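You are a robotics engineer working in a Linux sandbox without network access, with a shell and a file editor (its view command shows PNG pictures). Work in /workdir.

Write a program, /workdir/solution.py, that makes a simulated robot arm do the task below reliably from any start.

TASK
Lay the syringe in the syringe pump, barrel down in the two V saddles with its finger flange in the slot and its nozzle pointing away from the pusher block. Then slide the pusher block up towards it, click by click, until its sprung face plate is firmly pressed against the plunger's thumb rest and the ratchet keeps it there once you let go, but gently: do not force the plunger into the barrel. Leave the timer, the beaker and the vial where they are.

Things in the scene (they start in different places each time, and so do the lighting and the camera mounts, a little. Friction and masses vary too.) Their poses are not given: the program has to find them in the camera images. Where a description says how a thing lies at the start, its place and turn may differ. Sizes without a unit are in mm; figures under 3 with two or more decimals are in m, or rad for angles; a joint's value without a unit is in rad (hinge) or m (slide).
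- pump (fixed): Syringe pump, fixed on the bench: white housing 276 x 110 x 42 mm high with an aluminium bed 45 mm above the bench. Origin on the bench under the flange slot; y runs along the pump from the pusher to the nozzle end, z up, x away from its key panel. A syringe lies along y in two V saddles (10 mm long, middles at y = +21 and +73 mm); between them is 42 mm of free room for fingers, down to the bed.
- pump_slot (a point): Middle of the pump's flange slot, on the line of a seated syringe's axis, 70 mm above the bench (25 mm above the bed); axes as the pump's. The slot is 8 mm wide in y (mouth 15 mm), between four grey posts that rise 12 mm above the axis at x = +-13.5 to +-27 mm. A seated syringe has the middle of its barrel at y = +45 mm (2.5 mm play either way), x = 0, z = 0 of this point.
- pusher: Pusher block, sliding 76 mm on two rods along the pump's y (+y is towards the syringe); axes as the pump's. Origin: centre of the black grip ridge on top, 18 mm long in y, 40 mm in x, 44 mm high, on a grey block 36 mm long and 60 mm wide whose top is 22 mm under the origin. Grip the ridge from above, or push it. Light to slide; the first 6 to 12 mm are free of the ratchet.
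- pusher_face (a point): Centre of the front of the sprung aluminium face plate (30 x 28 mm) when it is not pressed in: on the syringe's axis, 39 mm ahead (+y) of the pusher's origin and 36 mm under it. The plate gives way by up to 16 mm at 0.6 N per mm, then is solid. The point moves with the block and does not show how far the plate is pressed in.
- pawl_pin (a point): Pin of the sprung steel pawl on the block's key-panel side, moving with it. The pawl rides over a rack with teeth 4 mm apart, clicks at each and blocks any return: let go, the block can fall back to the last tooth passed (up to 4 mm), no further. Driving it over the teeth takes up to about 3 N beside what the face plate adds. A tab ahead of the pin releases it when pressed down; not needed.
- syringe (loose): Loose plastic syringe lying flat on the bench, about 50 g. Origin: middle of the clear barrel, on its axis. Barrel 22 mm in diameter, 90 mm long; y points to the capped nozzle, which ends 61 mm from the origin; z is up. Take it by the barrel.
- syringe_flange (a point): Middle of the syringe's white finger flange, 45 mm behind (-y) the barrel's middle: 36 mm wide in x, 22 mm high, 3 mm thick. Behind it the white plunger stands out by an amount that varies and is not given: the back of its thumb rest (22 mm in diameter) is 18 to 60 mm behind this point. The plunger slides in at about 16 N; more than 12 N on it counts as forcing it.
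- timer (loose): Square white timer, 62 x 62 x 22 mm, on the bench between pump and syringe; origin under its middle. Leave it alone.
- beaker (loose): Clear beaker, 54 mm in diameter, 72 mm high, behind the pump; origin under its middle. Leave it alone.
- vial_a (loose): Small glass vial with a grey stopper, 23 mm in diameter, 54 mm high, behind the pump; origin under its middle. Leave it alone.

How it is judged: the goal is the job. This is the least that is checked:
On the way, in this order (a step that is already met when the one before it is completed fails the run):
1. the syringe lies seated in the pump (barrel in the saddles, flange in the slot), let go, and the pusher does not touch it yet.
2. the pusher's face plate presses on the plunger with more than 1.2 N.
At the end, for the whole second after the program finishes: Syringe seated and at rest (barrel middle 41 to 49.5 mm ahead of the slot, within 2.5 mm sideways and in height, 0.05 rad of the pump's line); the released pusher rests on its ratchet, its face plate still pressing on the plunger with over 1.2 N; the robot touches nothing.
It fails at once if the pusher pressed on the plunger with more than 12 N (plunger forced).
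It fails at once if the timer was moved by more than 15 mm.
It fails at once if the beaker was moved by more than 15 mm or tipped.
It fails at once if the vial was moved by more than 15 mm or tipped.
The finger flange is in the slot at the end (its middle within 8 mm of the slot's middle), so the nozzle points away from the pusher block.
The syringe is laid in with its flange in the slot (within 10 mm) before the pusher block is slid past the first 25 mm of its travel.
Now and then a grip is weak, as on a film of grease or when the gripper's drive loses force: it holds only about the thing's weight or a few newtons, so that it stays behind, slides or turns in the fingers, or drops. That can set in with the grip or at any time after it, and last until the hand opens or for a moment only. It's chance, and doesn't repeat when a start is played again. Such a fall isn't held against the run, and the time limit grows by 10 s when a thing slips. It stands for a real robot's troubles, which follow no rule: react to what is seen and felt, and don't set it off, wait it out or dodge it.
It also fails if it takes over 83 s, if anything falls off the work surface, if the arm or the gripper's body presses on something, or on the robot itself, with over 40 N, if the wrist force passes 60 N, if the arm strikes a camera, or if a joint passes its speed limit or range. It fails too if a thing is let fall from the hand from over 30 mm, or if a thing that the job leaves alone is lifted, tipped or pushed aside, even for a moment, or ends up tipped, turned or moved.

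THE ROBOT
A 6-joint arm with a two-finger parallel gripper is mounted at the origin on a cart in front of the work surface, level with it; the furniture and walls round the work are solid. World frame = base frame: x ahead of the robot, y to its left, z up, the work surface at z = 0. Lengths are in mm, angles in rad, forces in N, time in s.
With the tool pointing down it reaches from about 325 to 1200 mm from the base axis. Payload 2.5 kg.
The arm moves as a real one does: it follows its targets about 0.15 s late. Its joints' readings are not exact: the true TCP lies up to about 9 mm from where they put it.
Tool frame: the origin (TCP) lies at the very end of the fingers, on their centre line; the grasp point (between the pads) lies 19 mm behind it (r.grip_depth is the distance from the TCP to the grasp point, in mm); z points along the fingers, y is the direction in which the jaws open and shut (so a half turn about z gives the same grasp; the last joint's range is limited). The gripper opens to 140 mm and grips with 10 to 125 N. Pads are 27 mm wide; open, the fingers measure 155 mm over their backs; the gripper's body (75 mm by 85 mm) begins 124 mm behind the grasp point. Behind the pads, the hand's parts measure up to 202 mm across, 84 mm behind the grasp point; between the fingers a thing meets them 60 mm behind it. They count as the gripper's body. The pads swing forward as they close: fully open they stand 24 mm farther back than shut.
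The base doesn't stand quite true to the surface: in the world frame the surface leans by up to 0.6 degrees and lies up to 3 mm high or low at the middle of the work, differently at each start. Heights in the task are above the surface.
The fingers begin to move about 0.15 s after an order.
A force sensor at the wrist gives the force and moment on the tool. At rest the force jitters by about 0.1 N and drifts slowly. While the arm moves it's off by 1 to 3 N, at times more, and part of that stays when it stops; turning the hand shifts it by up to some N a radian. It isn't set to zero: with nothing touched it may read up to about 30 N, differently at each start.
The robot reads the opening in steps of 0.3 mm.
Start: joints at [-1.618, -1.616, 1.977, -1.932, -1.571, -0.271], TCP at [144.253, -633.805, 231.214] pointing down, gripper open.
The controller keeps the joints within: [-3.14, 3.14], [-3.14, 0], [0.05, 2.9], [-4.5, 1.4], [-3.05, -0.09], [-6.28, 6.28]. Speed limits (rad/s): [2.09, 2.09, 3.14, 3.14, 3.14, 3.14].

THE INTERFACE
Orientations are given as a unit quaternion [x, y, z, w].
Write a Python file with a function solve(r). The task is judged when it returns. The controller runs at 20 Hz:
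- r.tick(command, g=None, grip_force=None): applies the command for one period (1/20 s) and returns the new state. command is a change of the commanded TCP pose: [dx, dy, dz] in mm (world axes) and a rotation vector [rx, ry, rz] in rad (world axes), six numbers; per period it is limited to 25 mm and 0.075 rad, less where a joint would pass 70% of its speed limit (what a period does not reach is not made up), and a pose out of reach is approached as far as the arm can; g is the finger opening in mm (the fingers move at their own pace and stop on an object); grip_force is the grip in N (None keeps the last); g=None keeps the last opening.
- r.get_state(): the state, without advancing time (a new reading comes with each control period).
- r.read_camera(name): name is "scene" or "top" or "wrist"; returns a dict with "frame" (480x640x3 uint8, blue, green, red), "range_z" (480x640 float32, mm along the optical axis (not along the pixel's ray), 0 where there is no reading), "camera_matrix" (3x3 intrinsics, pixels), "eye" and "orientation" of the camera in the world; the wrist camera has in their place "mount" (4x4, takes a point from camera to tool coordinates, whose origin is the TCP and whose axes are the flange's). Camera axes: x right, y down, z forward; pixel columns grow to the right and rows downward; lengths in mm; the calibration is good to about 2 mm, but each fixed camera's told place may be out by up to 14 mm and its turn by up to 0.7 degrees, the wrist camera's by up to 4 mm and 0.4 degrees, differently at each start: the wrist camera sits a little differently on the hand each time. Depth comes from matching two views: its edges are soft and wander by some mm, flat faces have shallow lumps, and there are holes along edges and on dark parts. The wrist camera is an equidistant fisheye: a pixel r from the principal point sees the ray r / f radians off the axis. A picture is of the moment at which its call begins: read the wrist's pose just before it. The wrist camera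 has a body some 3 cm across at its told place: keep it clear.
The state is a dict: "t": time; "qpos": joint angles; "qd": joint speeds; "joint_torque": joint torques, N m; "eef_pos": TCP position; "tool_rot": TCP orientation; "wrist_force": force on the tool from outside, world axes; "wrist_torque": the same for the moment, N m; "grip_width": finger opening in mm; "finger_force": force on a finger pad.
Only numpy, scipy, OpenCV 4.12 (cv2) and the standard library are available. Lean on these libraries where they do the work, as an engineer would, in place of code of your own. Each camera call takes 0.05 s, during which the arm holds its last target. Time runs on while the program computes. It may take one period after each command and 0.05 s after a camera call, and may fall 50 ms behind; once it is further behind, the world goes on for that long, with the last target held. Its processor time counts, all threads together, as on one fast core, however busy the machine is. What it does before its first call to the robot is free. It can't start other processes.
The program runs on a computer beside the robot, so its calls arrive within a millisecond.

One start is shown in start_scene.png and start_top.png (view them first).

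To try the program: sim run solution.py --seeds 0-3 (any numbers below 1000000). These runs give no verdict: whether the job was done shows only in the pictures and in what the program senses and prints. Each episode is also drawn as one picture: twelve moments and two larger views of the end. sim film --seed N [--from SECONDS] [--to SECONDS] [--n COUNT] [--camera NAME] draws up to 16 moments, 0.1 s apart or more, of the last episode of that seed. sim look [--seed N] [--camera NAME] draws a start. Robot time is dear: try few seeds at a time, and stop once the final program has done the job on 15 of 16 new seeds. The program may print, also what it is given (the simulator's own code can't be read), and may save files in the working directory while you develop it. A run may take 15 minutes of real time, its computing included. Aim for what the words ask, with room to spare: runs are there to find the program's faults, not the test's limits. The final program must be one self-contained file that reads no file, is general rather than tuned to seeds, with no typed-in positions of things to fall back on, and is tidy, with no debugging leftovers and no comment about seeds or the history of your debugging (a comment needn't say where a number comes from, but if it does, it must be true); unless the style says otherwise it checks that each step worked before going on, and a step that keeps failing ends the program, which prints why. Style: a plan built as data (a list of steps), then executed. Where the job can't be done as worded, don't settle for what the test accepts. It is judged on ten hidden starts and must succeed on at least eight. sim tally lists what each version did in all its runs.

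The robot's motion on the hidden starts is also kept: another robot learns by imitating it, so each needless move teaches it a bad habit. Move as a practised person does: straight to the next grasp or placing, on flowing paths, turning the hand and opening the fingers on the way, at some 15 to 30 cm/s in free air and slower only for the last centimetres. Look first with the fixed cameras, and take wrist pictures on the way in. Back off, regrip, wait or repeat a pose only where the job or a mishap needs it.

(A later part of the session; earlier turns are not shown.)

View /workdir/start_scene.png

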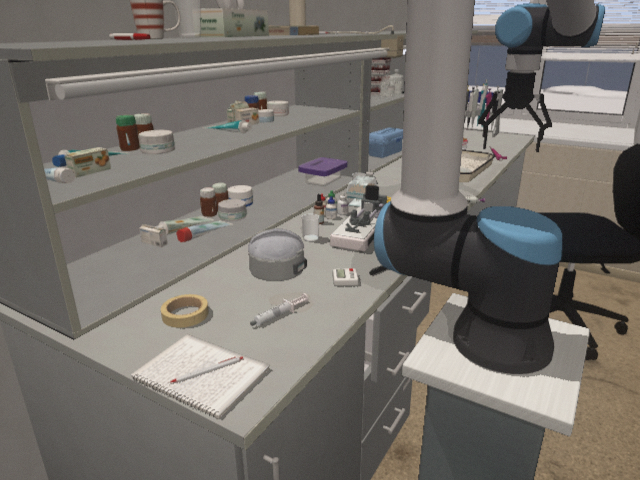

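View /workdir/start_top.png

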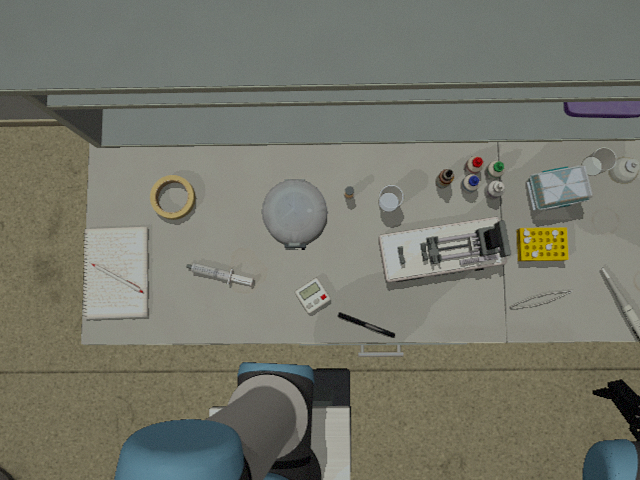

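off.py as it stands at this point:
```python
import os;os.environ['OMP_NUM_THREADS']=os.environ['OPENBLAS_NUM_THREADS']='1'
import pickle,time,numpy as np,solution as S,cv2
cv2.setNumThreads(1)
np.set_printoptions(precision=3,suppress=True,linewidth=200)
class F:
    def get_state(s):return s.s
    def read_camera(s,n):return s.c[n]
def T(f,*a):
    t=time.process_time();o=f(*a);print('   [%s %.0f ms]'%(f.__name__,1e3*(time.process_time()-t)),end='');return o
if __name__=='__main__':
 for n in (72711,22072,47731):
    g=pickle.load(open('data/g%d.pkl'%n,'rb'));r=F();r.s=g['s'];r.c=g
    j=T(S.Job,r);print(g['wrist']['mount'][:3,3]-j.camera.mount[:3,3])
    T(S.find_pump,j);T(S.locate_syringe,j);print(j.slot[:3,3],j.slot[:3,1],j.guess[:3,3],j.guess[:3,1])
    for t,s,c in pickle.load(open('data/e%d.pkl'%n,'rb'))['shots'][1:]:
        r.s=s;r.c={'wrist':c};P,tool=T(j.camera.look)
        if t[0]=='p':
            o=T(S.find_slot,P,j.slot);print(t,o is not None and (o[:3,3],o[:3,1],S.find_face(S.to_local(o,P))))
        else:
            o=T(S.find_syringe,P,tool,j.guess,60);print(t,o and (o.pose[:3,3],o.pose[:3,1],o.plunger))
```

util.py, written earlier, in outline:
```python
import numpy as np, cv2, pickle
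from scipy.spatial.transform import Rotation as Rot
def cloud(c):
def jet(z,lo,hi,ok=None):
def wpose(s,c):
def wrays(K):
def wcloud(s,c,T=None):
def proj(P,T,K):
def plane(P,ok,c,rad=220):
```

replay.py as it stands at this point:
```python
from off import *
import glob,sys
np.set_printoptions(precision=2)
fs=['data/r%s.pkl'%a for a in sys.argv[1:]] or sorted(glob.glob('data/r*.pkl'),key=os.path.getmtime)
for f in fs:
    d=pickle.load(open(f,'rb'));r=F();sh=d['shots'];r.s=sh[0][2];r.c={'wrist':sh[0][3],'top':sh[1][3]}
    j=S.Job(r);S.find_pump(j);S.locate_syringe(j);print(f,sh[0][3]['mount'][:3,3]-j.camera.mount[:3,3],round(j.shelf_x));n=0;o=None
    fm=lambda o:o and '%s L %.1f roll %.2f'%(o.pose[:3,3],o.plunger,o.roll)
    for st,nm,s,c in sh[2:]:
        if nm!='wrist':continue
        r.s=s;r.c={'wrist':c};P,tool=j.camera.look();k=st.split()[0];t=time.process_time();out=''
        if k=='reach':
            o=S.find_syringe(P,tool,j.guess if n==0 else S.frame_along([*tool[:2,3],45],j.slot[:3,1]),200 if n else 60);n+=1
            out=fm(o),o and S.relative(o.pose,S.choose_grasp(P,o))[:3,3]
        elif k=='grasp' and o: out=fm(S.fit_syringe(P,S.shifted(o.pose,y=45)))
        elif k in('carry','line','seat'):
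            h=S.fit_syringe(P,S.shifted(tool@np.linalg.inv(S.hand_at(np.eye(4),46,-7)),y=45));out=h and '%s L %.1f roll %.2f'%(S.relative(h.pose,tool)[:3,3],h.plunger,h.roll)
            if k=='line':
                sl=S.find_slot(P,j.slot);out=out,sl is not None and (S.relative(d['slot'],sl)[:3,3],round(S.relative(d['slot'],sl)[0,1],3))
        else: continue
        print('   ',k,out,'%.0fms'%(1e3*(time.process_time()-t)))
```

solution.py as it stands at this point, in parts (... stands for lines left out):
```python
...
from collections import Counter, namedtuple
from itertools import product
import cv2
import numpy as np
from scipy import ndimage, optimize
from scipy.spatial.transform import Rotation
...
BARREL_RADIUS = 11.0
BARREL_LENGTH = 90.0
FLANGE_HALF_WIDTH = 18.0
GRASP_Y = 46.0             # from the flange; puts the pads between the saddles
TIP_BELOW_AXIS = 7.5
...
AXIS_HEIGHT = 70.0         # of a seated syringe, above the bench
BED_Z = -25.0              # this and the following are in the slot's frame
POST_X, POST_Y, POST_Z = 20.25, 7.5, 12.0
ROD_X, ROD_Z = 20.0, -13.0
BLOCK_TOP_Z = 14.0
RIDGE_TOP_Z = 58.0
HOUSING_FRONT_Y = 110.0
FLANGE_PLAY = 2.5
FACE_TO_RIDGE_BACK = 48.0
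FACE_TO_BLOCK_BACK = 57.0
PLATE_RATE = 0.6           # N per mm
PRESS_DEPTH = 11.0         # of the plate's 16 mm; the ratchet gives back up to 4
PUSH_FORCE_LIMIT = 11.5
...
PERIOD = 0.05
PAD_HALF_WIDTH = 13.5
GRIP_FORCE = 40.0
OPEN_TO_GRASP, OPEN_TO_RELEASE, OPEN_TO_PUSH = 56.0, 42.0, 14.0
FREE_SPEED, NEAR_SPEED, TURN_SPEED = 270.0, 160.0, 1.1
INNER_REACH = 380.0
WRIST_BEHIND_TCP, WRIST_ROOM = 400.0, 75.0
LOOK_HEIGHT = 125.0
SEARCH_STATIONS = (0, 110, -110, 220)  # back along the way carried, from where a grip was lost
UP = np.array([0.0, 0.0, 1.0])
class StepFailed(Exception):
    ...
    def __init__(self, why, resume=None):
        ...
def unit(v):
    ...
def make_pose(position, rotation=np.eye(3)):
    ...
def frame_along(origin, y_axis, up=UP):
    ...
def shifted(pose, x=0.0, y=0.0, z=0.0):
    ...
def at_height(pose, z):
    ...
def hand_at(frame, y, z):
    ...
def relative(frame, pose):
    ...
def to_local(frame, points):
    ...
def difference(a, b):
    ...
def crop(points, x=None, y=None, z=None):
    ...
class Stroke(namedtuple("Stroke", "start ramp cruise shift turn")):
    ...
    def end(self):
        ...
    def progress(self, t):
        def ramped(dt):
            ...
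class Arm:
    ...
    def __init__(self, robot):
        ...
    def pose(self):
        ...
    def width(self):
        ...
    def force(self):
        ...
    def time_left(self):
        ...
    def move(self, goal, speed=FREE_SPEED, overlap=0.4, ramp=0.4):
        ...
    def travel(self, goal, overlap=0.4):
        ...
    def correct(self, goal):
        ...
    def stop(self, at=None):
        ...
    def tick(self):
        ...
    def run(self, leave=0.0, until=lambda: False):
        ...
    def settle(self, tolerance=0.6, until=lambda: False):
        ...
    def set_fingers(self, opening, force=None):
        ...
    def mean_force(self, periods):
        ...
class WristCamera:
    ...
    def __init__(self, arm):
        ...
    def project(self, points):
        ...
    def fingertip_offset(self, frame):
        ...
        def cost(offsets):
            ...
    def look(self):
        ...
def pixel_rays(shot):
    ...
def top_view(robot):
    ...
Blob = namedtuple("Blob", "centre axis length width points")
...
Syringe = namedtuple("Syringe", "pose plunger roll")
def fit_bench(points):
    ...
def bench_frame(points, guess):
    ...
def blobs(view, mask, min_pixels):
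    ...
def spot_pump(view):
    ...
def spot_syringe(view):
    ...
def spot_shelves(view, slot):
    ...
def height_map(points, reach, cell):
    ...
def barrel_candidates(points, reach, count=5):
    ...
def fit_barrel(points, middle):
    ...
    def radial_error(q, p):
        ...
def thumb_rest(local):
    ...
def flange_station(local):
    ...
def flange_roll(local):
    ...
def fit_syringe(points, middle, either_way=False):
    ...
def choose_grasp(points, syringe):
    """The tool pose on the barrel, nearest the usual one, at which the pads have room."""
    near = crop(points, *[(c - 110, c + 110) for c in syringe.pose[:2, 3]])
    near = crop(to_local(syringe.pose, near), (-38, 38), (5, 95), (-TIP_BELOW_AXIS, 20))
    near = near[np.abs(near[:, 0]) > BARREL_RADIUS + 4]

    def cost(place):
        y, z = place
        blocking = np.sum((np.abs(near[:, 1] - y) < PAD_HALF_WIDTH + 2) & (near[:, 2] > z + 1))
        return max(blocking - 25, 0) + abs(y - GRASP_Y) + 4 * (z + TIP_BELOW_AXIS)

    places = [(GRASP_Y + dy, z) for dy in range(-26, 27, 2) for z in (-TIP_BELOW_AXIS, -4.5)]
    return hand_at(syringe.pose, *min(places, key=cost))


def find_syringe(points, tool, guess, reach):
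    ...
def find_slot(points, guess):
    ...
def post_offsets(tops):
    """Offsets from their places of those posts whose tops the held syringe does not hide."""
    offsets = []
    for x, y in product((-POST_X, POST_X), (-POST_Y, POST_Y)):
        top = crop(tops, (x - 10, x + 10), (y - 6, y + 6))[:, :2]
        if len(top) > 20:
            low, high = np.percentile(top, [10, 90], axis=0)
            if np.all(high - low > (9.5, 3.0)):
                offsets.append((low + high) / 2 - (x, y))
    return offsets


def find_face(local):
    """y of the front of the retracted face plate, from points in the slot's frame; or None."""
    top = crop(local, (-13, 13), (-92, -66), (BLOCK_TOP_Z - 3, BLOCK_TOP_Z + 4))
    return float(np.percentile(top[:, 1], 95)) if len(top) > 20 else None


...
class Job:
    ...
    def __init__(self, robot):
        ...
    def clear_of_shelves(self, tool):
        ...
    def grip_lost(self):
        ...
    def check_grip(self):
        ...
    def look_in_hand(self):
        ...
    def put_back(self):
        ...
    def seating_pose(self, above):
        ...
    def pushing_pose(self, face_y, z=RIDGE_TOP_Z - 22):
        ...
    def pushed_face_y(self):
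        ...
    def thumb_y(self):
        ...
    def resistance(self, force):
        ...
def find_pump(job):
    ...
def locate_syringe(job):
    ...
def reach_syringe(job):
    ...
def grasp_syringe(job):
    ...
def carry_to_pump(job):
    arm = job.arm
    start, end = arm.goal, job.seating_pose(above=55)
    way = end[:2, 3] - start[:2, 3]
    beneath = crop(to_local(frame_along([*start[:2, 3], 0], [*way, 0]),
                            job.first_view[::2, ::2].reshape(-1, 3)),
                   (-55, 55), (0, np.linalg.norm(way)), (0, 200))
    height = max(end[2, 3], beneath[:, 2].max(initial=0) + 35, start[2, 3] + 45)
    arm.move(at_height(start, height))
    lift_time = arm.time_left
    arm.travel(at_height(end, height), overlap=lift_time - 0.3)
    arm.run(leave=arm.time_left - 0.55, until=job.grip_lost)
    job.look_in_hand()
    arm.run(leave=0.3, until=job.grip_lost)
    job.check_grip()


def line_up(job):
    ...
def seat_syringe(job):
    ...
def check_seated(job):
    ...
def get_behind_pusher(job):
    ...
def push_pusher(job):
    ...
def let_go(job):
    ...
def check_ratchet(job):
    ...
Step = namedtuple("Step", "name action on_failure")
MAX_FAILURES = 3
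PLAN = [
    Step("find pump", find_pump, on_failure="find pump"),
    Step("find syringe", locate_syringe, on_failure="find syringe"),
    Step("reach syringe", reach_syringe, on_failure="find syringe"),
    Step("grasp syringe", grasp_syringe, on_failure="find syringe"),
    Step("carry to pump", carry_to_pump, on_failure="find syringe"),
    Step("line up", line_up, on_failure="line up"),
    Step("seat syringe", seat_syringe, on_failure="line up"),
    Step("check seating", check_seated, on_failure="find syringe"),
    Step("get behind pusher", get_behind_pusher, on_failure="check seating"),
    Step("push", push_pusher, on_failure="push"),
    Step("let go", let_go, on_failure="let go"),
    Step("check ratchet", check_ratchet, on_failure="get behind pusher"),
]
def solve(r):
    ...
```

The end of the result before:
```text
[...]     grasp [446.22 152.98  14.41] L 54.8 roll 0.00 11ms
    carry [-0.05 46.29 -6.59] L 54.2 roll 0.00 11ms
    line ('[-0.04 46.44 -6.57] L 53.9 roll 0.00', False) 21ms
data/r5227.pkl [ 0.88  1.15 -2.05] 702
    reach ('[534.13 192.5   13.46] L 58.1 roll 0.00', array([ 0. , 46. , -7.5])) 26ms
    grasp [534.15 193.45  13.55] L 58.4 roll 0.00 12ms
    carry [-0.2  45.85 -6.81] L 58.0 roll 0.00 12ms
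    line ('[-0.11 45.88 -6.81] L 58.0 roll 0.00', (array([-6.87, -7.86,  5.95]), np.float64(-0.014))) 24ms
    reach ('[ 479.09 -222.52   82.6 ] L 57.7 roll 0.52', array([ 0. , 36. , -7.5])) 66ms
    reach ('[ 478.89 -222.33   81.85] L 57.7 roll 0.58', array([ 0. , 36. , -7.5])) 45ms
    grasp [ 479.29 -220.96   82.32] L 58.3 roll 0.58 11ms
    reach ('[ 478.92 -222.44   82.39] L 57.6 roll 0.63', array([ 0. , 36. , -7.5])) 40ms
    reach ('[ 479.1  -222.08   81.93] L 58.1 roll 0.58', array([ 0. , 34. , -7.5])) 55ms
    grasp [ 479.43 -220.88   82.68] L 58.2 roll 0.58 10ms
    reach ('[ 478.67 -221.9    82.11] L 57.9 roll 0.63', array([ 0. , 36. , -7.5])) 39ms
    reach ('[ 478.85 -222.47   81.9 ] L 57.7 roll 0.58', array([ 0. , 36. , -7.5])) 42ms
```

```bash
cd /workdir; cat > dbg.py <<'E'
from off import *
from util import jet,wcloud
import sys
po=S.post_offsets
def p2(t):
    print([ (len(q),np.ptp(np.percentile(q[:,:2],[10,90],axis=0),axis=0).round(1).tolist() if len(q) else 0) for q in [S.crop(t,(x-10,x+10),(y-6,y+6)) for x in(-20.25,20.25) for y in(-7.5,7.5)]]);return po(t)
S.post_offsets=p2;I=[]
for a in sys.argv[1:]:
    d=pickle.load(open('data/r%s.pkl'%a,'rb'));r=F();sh=d['shots'];r.s=sh[0][2];r.c={'wrist':sh[0][3],'top':sh[1][3]}
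    j=S.Job(r);S.find_pump(j);q=[]
    for st,nm,s,c in sh[2:]:
        if st[:4] in('line','seat') and len(q)<2:
            r.s=s;r.c={'wrist':c};P,tool=j.camera.look();sl=S.find_slot(P,j.slot);print(a,st,sl is not None and S.relative(d['slot'],sl)[:3,[1,3]].T.ravel())
            q.append(jet(wcloud(s,c)[...,2],40,130,c['range_z']>0)[:260,240:440])
    I.append(np.vstack((q*2)[:2]))
cv2.imwrite('m.png',cv2.resize(np.hstack(I),None,fx=2,fy=2))
E
python3 dbg.py 47169 92337 67942 73050
```

View /workdir/m.png

```text
[(113, [9.5, 4.1]), (48, [10.1, 1.9]), (101, [9.3, 3.6]), (112, [10.7, 3.7])]
47169 line up False
[(148, [10.4, 3.9]), (55, [10.4, 3.8]), (139, [8.9, 4.6]), (92, [7.4, 3.8])]
[(148, [10.4, 3.9]), (54, [10.5, 3.5]), (138, [8.9, 4.6]), (89, [7.6, 3.7])]
47169 seat syringe [ 0.003  1.    -0.001 -0.325 -0.994 -0.37 ]
[(40, [10.6, 1.3]), (18, [1.5, 3.8]), (112, [10.3, 3.5]), (105, [8.9, 3.6])]
92337 line up False
[(81, [10.2, 3.5]), (64, [6.3, 3.8]), (117, [10.4, 3.8]), (116, [9.9, 4.0])]
[(81, [10.3, 3.5]), (64, [6.2, 3.8]), (113, [10.2, 3.6]), (113, [9.6, 3.9])]
67942 line up [ 0.001  1.     0.    -0.602 -0.012  0.001]
[(119, [9.3, 4.2]), (36, [9.8, 7.6]), (119, [9.7, 3.6]), (112, [8.7, 4.1])]
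[(117, [9.2, 4.2]), (33, [9.5, 7.6]), (115, [9.5, 3.7]), (112, [8.8, 4.2])]
67942 seat syringe [-0.007  1.    -0.001 -0.965  0.238 -0.489]
[(119, [9.4, 3.5]), (124, [10.1, 3.6]), (127, [8.9, 3.9]), (116, [10.0, 3.4])]
[(118, [9.4, 3.5]), (122, [10.1, 3.6]), (127, [8.9, 3.9]), (116, [10.0, 3.4])]
73050 line up [ 0.     1.    -0.    -0.236 -0.209 -0.   ]
[(125, [10.3, 3.5]), (62, [10.5, 3.8]), (122, [9.1, 4.1]), (99, [8.0, 3.9])]
[(128, [10.6, 3.6]), (59, [10.6, 3.5]), (121, [9.1, 4.2]), (98, [7.9, 3.8])]
73050 seat syringe [-0.002  1.    -0.002 -0.007 -1.98  -0.36 ]
```

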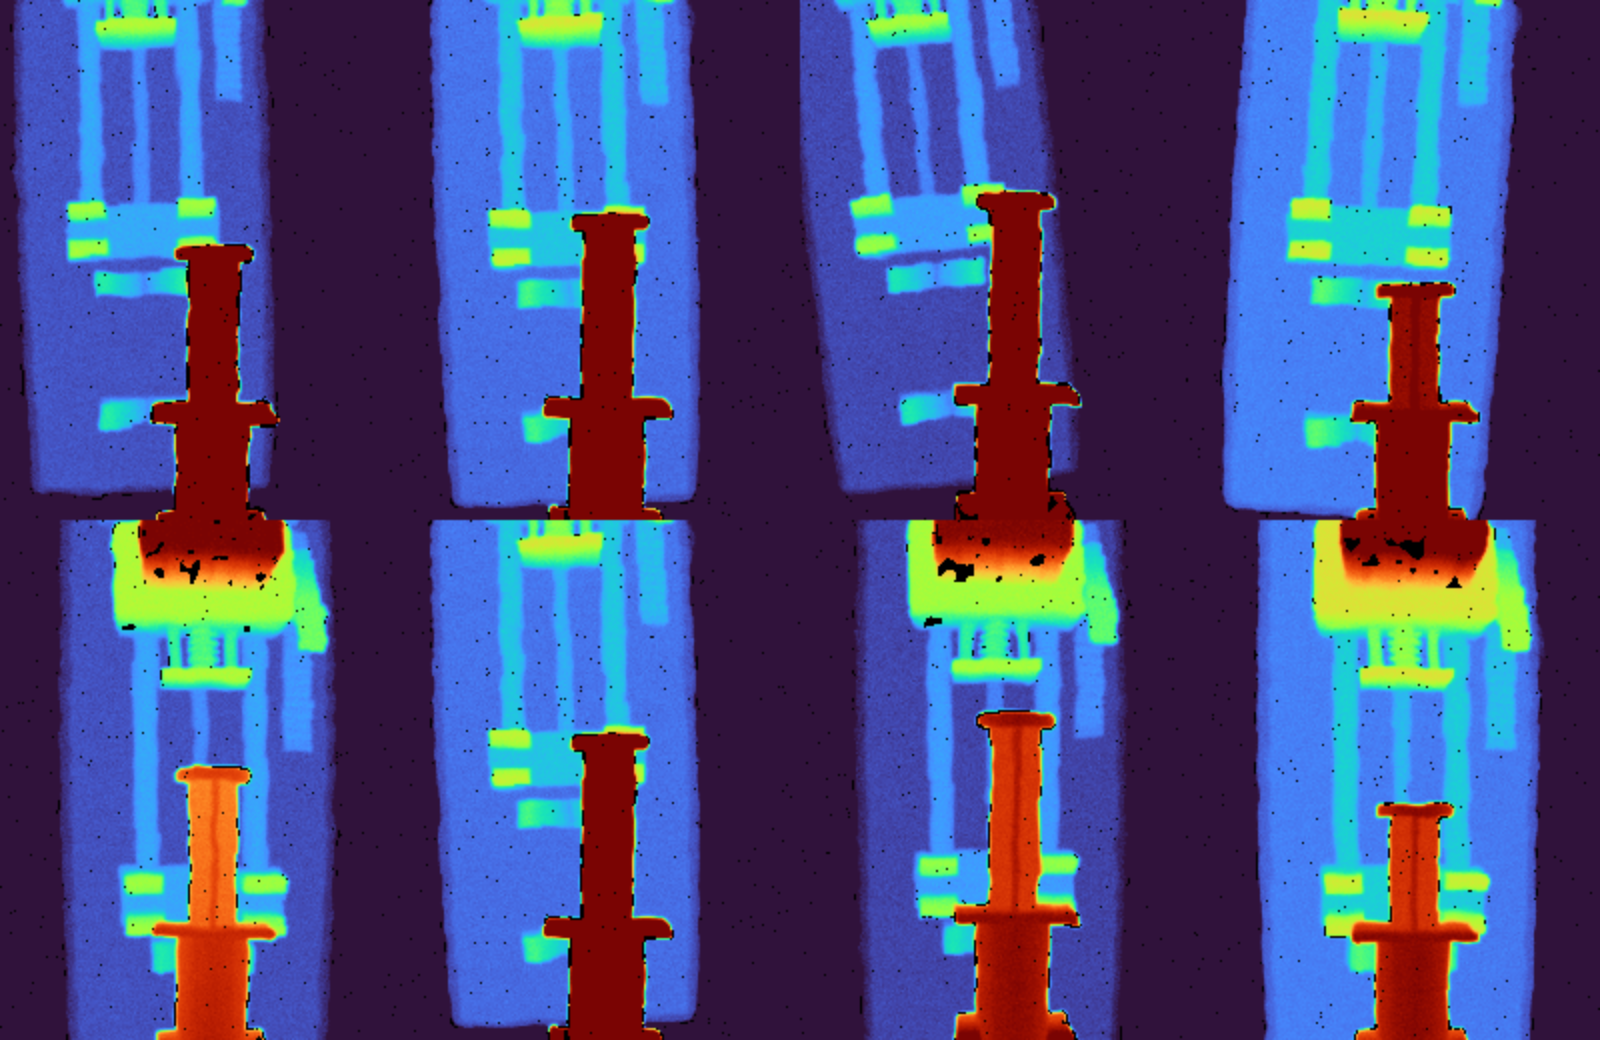

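```bash
cd /workdir; cat > ed.py <<'E'
s=open('solution.py').read()
def rep(a,b):
    global s
    assert s.count(a)==1,(s.count(a),a);s=s.replace(a,b)
def between(a,b,new):
    global s
    i=s.index(a);j=s.index(b,i);s=s[:i]+new+s[j:]
def save(): open('solution.py','w').write(s)
E
python3 - <<'E'
from ed import *
between("    offsets = []\n","def find_face",'''    posts = [crop(tops[:, :2] - place, (-10, 10), (-6, 6))
             for place in product((-POST_X, POST_X), (-POST_Y, POST_Y))]
    enough = max(30, 0.75 * max(map(len, posts)))
    spans = [np.percentile(post, [10, 90], axis=0) for post in posts if len(post) > enough]
    return [(low + high) / 2 for low, high in spans if np.all(high - low > (7.0, 2.5))]


''')
rep("arm.run(leave=0.3, until=job.grip_lost)","arm.run(leave=0.38, until=job.grip_lost)")
rep("> BARREL_RADIUS + 4]","> BARREL_RADIUS + 5]")
save()
E
python3 replay.py | grep -E "line|reach"
cat > touch.txt <<'E'
_s2=_solve
def _solve(p):
    _s2(p);j=_J[0];a=j.arm;p.step='touch';a.opening=20
    a.move(at_height(a.goal,200));a.travel(at_height(j.first_grasp,200));a.move(j.first_grasp,150);a.settle();f=a.mean_force(3)
    a.move(shifted(j.first_grasp,z=8),4);a.run(until=lambda:(a.force-f)[2]>2);print('CLEAR',relative(j.first_grasp,a.pose)[2,3]);a.stop(at=shifted(a.pose,z=-5));a.tick()
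E
cat > t.sh <<'E'
(cat solution.py wrap.txt $3; sed "s/WHEN/$2/" drop.txt) > dev.py; sim run dev.py --seeds $1
E
sh t.sh 8 "to_local(j.slot,st['eef_pos'])[1]<150" touch.txt;  sh t.sh 9-10 "s.step=='line up' and st['t']-s.t0>0.05" touch.txt; sh t.sh 11-12 "to_local(j.slot,st['eef_pos'])[1]<290"
```

```text
    reach ('[442.76 175.89  19.82] L 36.4 roll 0.05', array([ 0. , 46. , -7.5])) 49ms
    line ('[ 0.1  46.12 -6.69] L 35.9 roll 0.00', (array([0., 0., 0.]), np.float64(0.0))) 48ms
    reach ('[441.03  74.34  16.46] L 37.0 roll 0.00', array([-0. , 46. , -7.5])) 39ms
    line ('[ 0.04 46.16 -6.62] L 35.8 roll 0.00', (array([0., 0., 0.]), np.float64(-0.0))) 41ms
    reach ('[458.82   5.93  15.13] L 57.3 roll 0.05', array([-0. , 46. , -7.5])) 41ms
    line ('[ 0.13 46.12 -6.73] L 57.2 roll 0.00', (array([-0.85, -0.01,  0.  ]), np.float64(0.001))) 39ms
    reach ('[475.46 184.14  13.12] L 28.8 roll -0.05', array([ 0. , 46. , -7.5])) 40ms
    line ('[-0.15 46.59 -6.73] L 28.2 roll 0.00', (array([0., 0., 0.]), np.float64(-0.0))) 44ms
    reach ('[443.23  54.39  18.79] L 22.5 roll 0.05', array([ 0. , 46. , -7.5])) 37ms
    line ('[-0.11 45.59 -6.66] L 22.5 roll 0.00', (array([-0., -0.,  0.]), np.float64(-0.0))) 40ms
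    reach ('[425.33 163.37  15.44] L 48.1 roll 0.00', array([ 0. , 46. , -7.5])) 40ms
    line ('[ 0.06 46.15 -6.67] L 47.2 roll 0.00', (array([-0.2 ,  0.45,  0.  ]), np.float64(0.001))) 42ms
    reach ('[459.35 170.07  18.3 ] L 31.1 roll 0.00', array([ 0. , 48. , -7.5])) 43ms
    reach ('[460.58 170.01  18.54] L 30.9 roll 0.16', array([ 0. , 46. , -7.5])) 60ms
    line ('[-0.08 45.24 -5.57] L 30.7 roll 0.00', (array([ 0., -0.,  0.]), np.float64(0.0))) 44ms
    reach ('[450.51 173.18  17.21] L 26.0 roll 0.05', array([ 0. , 46. , -7.5])) 47ms
    reach ('[442.03  91.49  16.37] L 25.5 roll 0.00', array([ 0. , 46. , -7.5])) 64ms
    line ('[ 0.02 46.51 -6.84] L 26.2 roll 0.00', (array([-0.12,  0.14, -0.  ]), np.float64(-0.0))) 48ms
    reach ('[445.69 151.74  14.88] L 54.2 roll -0.10', array([ 0. , 46. , -7.5])) 43ms
    line ('[-0.04 46.44 -6.57] L 53.9 roll 0.00', (array([7.45, 3.1 , 5.04]), np.float64(-0.008))) 46ms
    reach ('[534.13 192.5   13.46] L 58.1 roll 0.00', array([ 0. , 46. , -7.5])) 39ms
    line ('[-0.11 45.88 -6.81] L 58.0 roll 0.00', (array([-6.87, -7.86,  5.95]), np.float64(-0.014))) 41ms
    reach ('[ 479.09 -222.52   82.6 ] L 57.7 roll 0.52', array([ 0. , 46. , -7.5])) 101ms
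    reach ('[ 478.89 -222.33   81.85] L 57.7 roll 0.58', array([ 0. , 38. , -7.5])) 80ms
    reach ('[ 478.92 -222.44   82.39] L 57.6 roll 0.63', array([ 0. , 38. , -7.5])) 71ms
    reach ('[ 479.1  -222.08   81.93] L 58.1 roll 0.58', array([ 0. , 38. , -7.5])) 79ms
    reach ('[ 478.67 -221.9    82.11] L 57.9 roll 0.63', array([ 0. , 38. , -7.5])) 71ms
    reach ('[ 478.85 -222.47   81.9 ] L 57.7 roll 0.58', array([ 0. , 38. , -7.5])) 76ms
seed 8: stopped at 10.45 s: the force at the wrist passed 60 N (10.45 s)
  peaks (forces smoothed over 0.04 s; joint_speed as a share of its limit): {'wrist_N': 78.44, 'joint_speed': 0.36}
  printed:
    DROP at 7.55
    Step 'seat syringe' failed: the syringe slipped out of the fingers.
    92337 find 0.1 | find 0.1 | reach 0.1 | grasp 3.6 | hand[-0.  46.1 -7.3] pitch -0.000 | carry 5.5 | hand[ 0.  46.4 -6.7] pitch -0.001 | line 7.6 | seat 8.0 | hand[-0.2 46.7 -6.6] pitch 0.001 | at[-4.8 10.7 50.4] | find 8.0 | reach 8.0 | grasp 8.8 | hand[-0.2 46.7 -6.6] pitch 0.001
seed 8 drawn, picture: /workdir/pics/film_18_8.png
1 run
seed 9: stopped at 40.80 s: the force at the wrist passed 60 N (40.8 s)
  peaks (forces smoothed over 0.04 s; joint_speed as a share of its limit): {'wrist_N': 60.1, 'joint_speed': 0.34}
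  printed:
    DROP at 7.8
    Step 'seat syringe' failed: the syringe slipped out of the fingers.
    Step 'carry to pump' failed: the syringe sat askew in the fingers.
    Step 'carry to pump' failed: the syringe sat askew in the fingers.
    Step 'carry to pump' failed: the syringe sat askew in the fingers.
    Step 'carry to pump' failed: the syringe sat askew in the fingers.
    Giving up: step 'carry to pump' keeps failing.
    5227 find 0.1 | find 0.1 | reach 0.1 | grasp 4.0 | hand[-0.  45.9 -7.2] pitch -0.000 | carry 5.8 | hand[-0.1 45.4 -6.7] pitch -0.007 | line 7.7 | seat 8.1 | hand[ 0.  45.8 -6.7] pitch 0.001 | at[ 1.1  2.9 38.8] | find 8.2 | reach 8.2 | grasp 9.1 | hand[-0.  39.8 -7.3] pitch -0.000 | carry 10.7 | hand[-0.  39.8 -7.3] pitch -0.000 | find 16.4 | reach 16.4 | grasp 17.5 | hand[-0.  45.8 -7.3] pitch -0.000 | carry 19.9 | hand[-0.  45.8 -7.3] pitch -0.000 | find 23.6 | reach 23.6 | grasp 24.7 | hand[-0.  45.8 -7.3] pitch -0.000 | carry 27.1 | hand[-0.  45.8 -7.3] pitch -0.000 | find 30.4 | reach 30.4 | grasp 31.5 | hand[-0.  45.9 -7.3] pitch -0.000 | carry 33.9 | hand[-0.  45.9 -7.3] pitch -0.000
seed 10: ran (42.0 s)
  peaks (forces smoothed over 0.04 s; joint_speed as a share of its limit): {'wrist_N': 54.66, 'joint_speed': 0.36}
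  printed:
    DROP at 7.25
    Step 'seat syringe' failed: the syringe slipped out of the fingers.
    Step 'carry to pump' failed: the syringe sat askew in the fingers.
    Step 'carry to pump' failed: the syringe sat askew in the fingers.
    Step 'carry to pump' failed: the syringe sat askew in the fingers.
    Step 'carry to pump' failed: the syringe sat askew in the fingers.
    Giving up: step 'carry to pump' keeps failing.
    CLEAR -2.4571441070402926
    24748 find 0.1 | find 0.1 | reach 0.1 | grasp 3.5 | hand[-0.  42.  -7.3] pitch -0.000 | carry 5.3 | hand[-0.1 42.3 -6.9] pitch 0.003 | line 7.2 | seat 7.5 | hand[-0.1 42.5 -6.9] pitch 0.001 | at[-1.8  2.5 37.5] | find 7.7 | reach 7.7 | grasp 8.6 | hand[-0.  42.3 -6. ] pitch -0.000 | carry 10.2 | hand[-0.  42.3 -6. ] pitch -0.000 | find 15.9 | reach 15.9 | grasp 17.1 | hand[-0.  45.9 -7.3] pitch -0.000 | carry 19.4 | hand[-0.  45.9 -7.3] pitch -0.000 | find 22.7 | reach 22.7 | grasp 23.8 | hand[-0.  45.9 -7.3] pitch -0.000 | carry 26.1 | hand[-0.  45.9 -7.3] pitch -0.000 | find 29.8 | reach 29.8 | grasp 30.9 | hand[-0.  45.9 -7.3] pitch -0.000 | carry 33.2 | hand[-0.  45.9 -7.3] pitch -0.000
seed 9 drawn, picture: /workdir/pics/film_20_9.png
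seed 10 drawn, picture: /workdir/pics/film_20_10.png
2 run
seed 11: ran (25.35 s)
  peaks (forces smoothed over 0.04 s; joint_speed as a share of its limit): {'wrist_N': 11.4, 'joint_speed': 0.34}
  printed:
    DROP at 6.9
    Step 'carry to pump' failed: the syringe slipped out of the fingers.
    Step 'carry to pump' failed: the syringe slipped out of the fingers.
    The ratchet holds the face plate 7.9 mm in: about 4.7 N.
    Done: the syringe is seated and the pusher presses on its plunger.
    31309 find 0.1 | find 0.1 | reach 0.1 | grasp 3.6 | hand[-0.  46.2 -7.3] pitch -0.000 | carry 5.5 | hand[ 0.1 46.  -7. ] pitch -0.004 | find 7.3 | reach 7.3 | grasp 8.3 | hand[-0.  46.  -7.3] pitch -0.000 | carry 10.7 | hand[-0.  46.  -7.3] pitch -0.000 | find 11.1 | reach 11.1 | grasp 12.1 | hand[-0.  46.  -7.3] pitch -0.000 | carry 14.1 | hand[ 0.1 46.1 -6.8] pitch 0.001 | line 15.1 | seat 15.3 | hand[ 0.1 46.  -6.8] pitch 0.004 | at[-0.   0.   0.4] | check 16.8 | get 17.3 | push 19.1 | L 19.1 face -76.6 depth 10.1 F 9.9 max 10.1 | let 22.6 | check 24.0
seed 12: ran (27.1 s)
  peaks (forces smoothed over 0.04 s; joint_speed as a share of its limit): {'wrist_N': 9.77, 'joint_speed': 0.33}
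  printed:
    DROP at 6.85
    Step 'carry to pump' failed: the syringe slipped out of the fingers.
    Step 'check seating' failed: the syringe is not seated in the pump.
    The ratchet holds the face plate 6.9 mm in: about 4.2 N.
    Done: the syringe is seated and the pusher presses on its plunger.
    29040 find 0.1 | find 0.1 | reach 0.1 | grasp 3.6 | hand[-0.  46.1 -7.3] pitch -0.000 | carry 5.5 | hand[-0.  45.8 -7.1] pitch -0.004 | find 7.2 | reach 7.2 | grasp 8.2 | hand[-0.  45.9 -7.3] pitch -0.000 | carry 10.6 | hand[ 0.2 46.2 -7.1] pitch -0.004 | line 11.6 | seat 11.9 | hand[ 0.1 46.3 -7. ] pitch -0.003 | at[-0.   0.   0.4] | check 13.3 | find 13.8 | reach 13.8 | grasp 14.6 | hand[-0.  45.9 -7.3] pitch -0.000 | carry 16.1 | hand[ 0.2 46.  -7.1] pitch -0.006 | line 16.9 | seat 17.2 | hand[ 0.1 46.1 -7.2] pitch -0.003 | at[-0.   0.   0.4] | check 18.6 | get 19.2 | push 20.9 | L 21.9 face -75.0 depth 10.1 F 9.0 max 9.0 | let 24.4 | check 25.8
seed 11 drawn, picture: /workdir/pics/film_22_11.png
seed 12 drawn, picture: /workdir/pics/film_22_12.png
2 run
```

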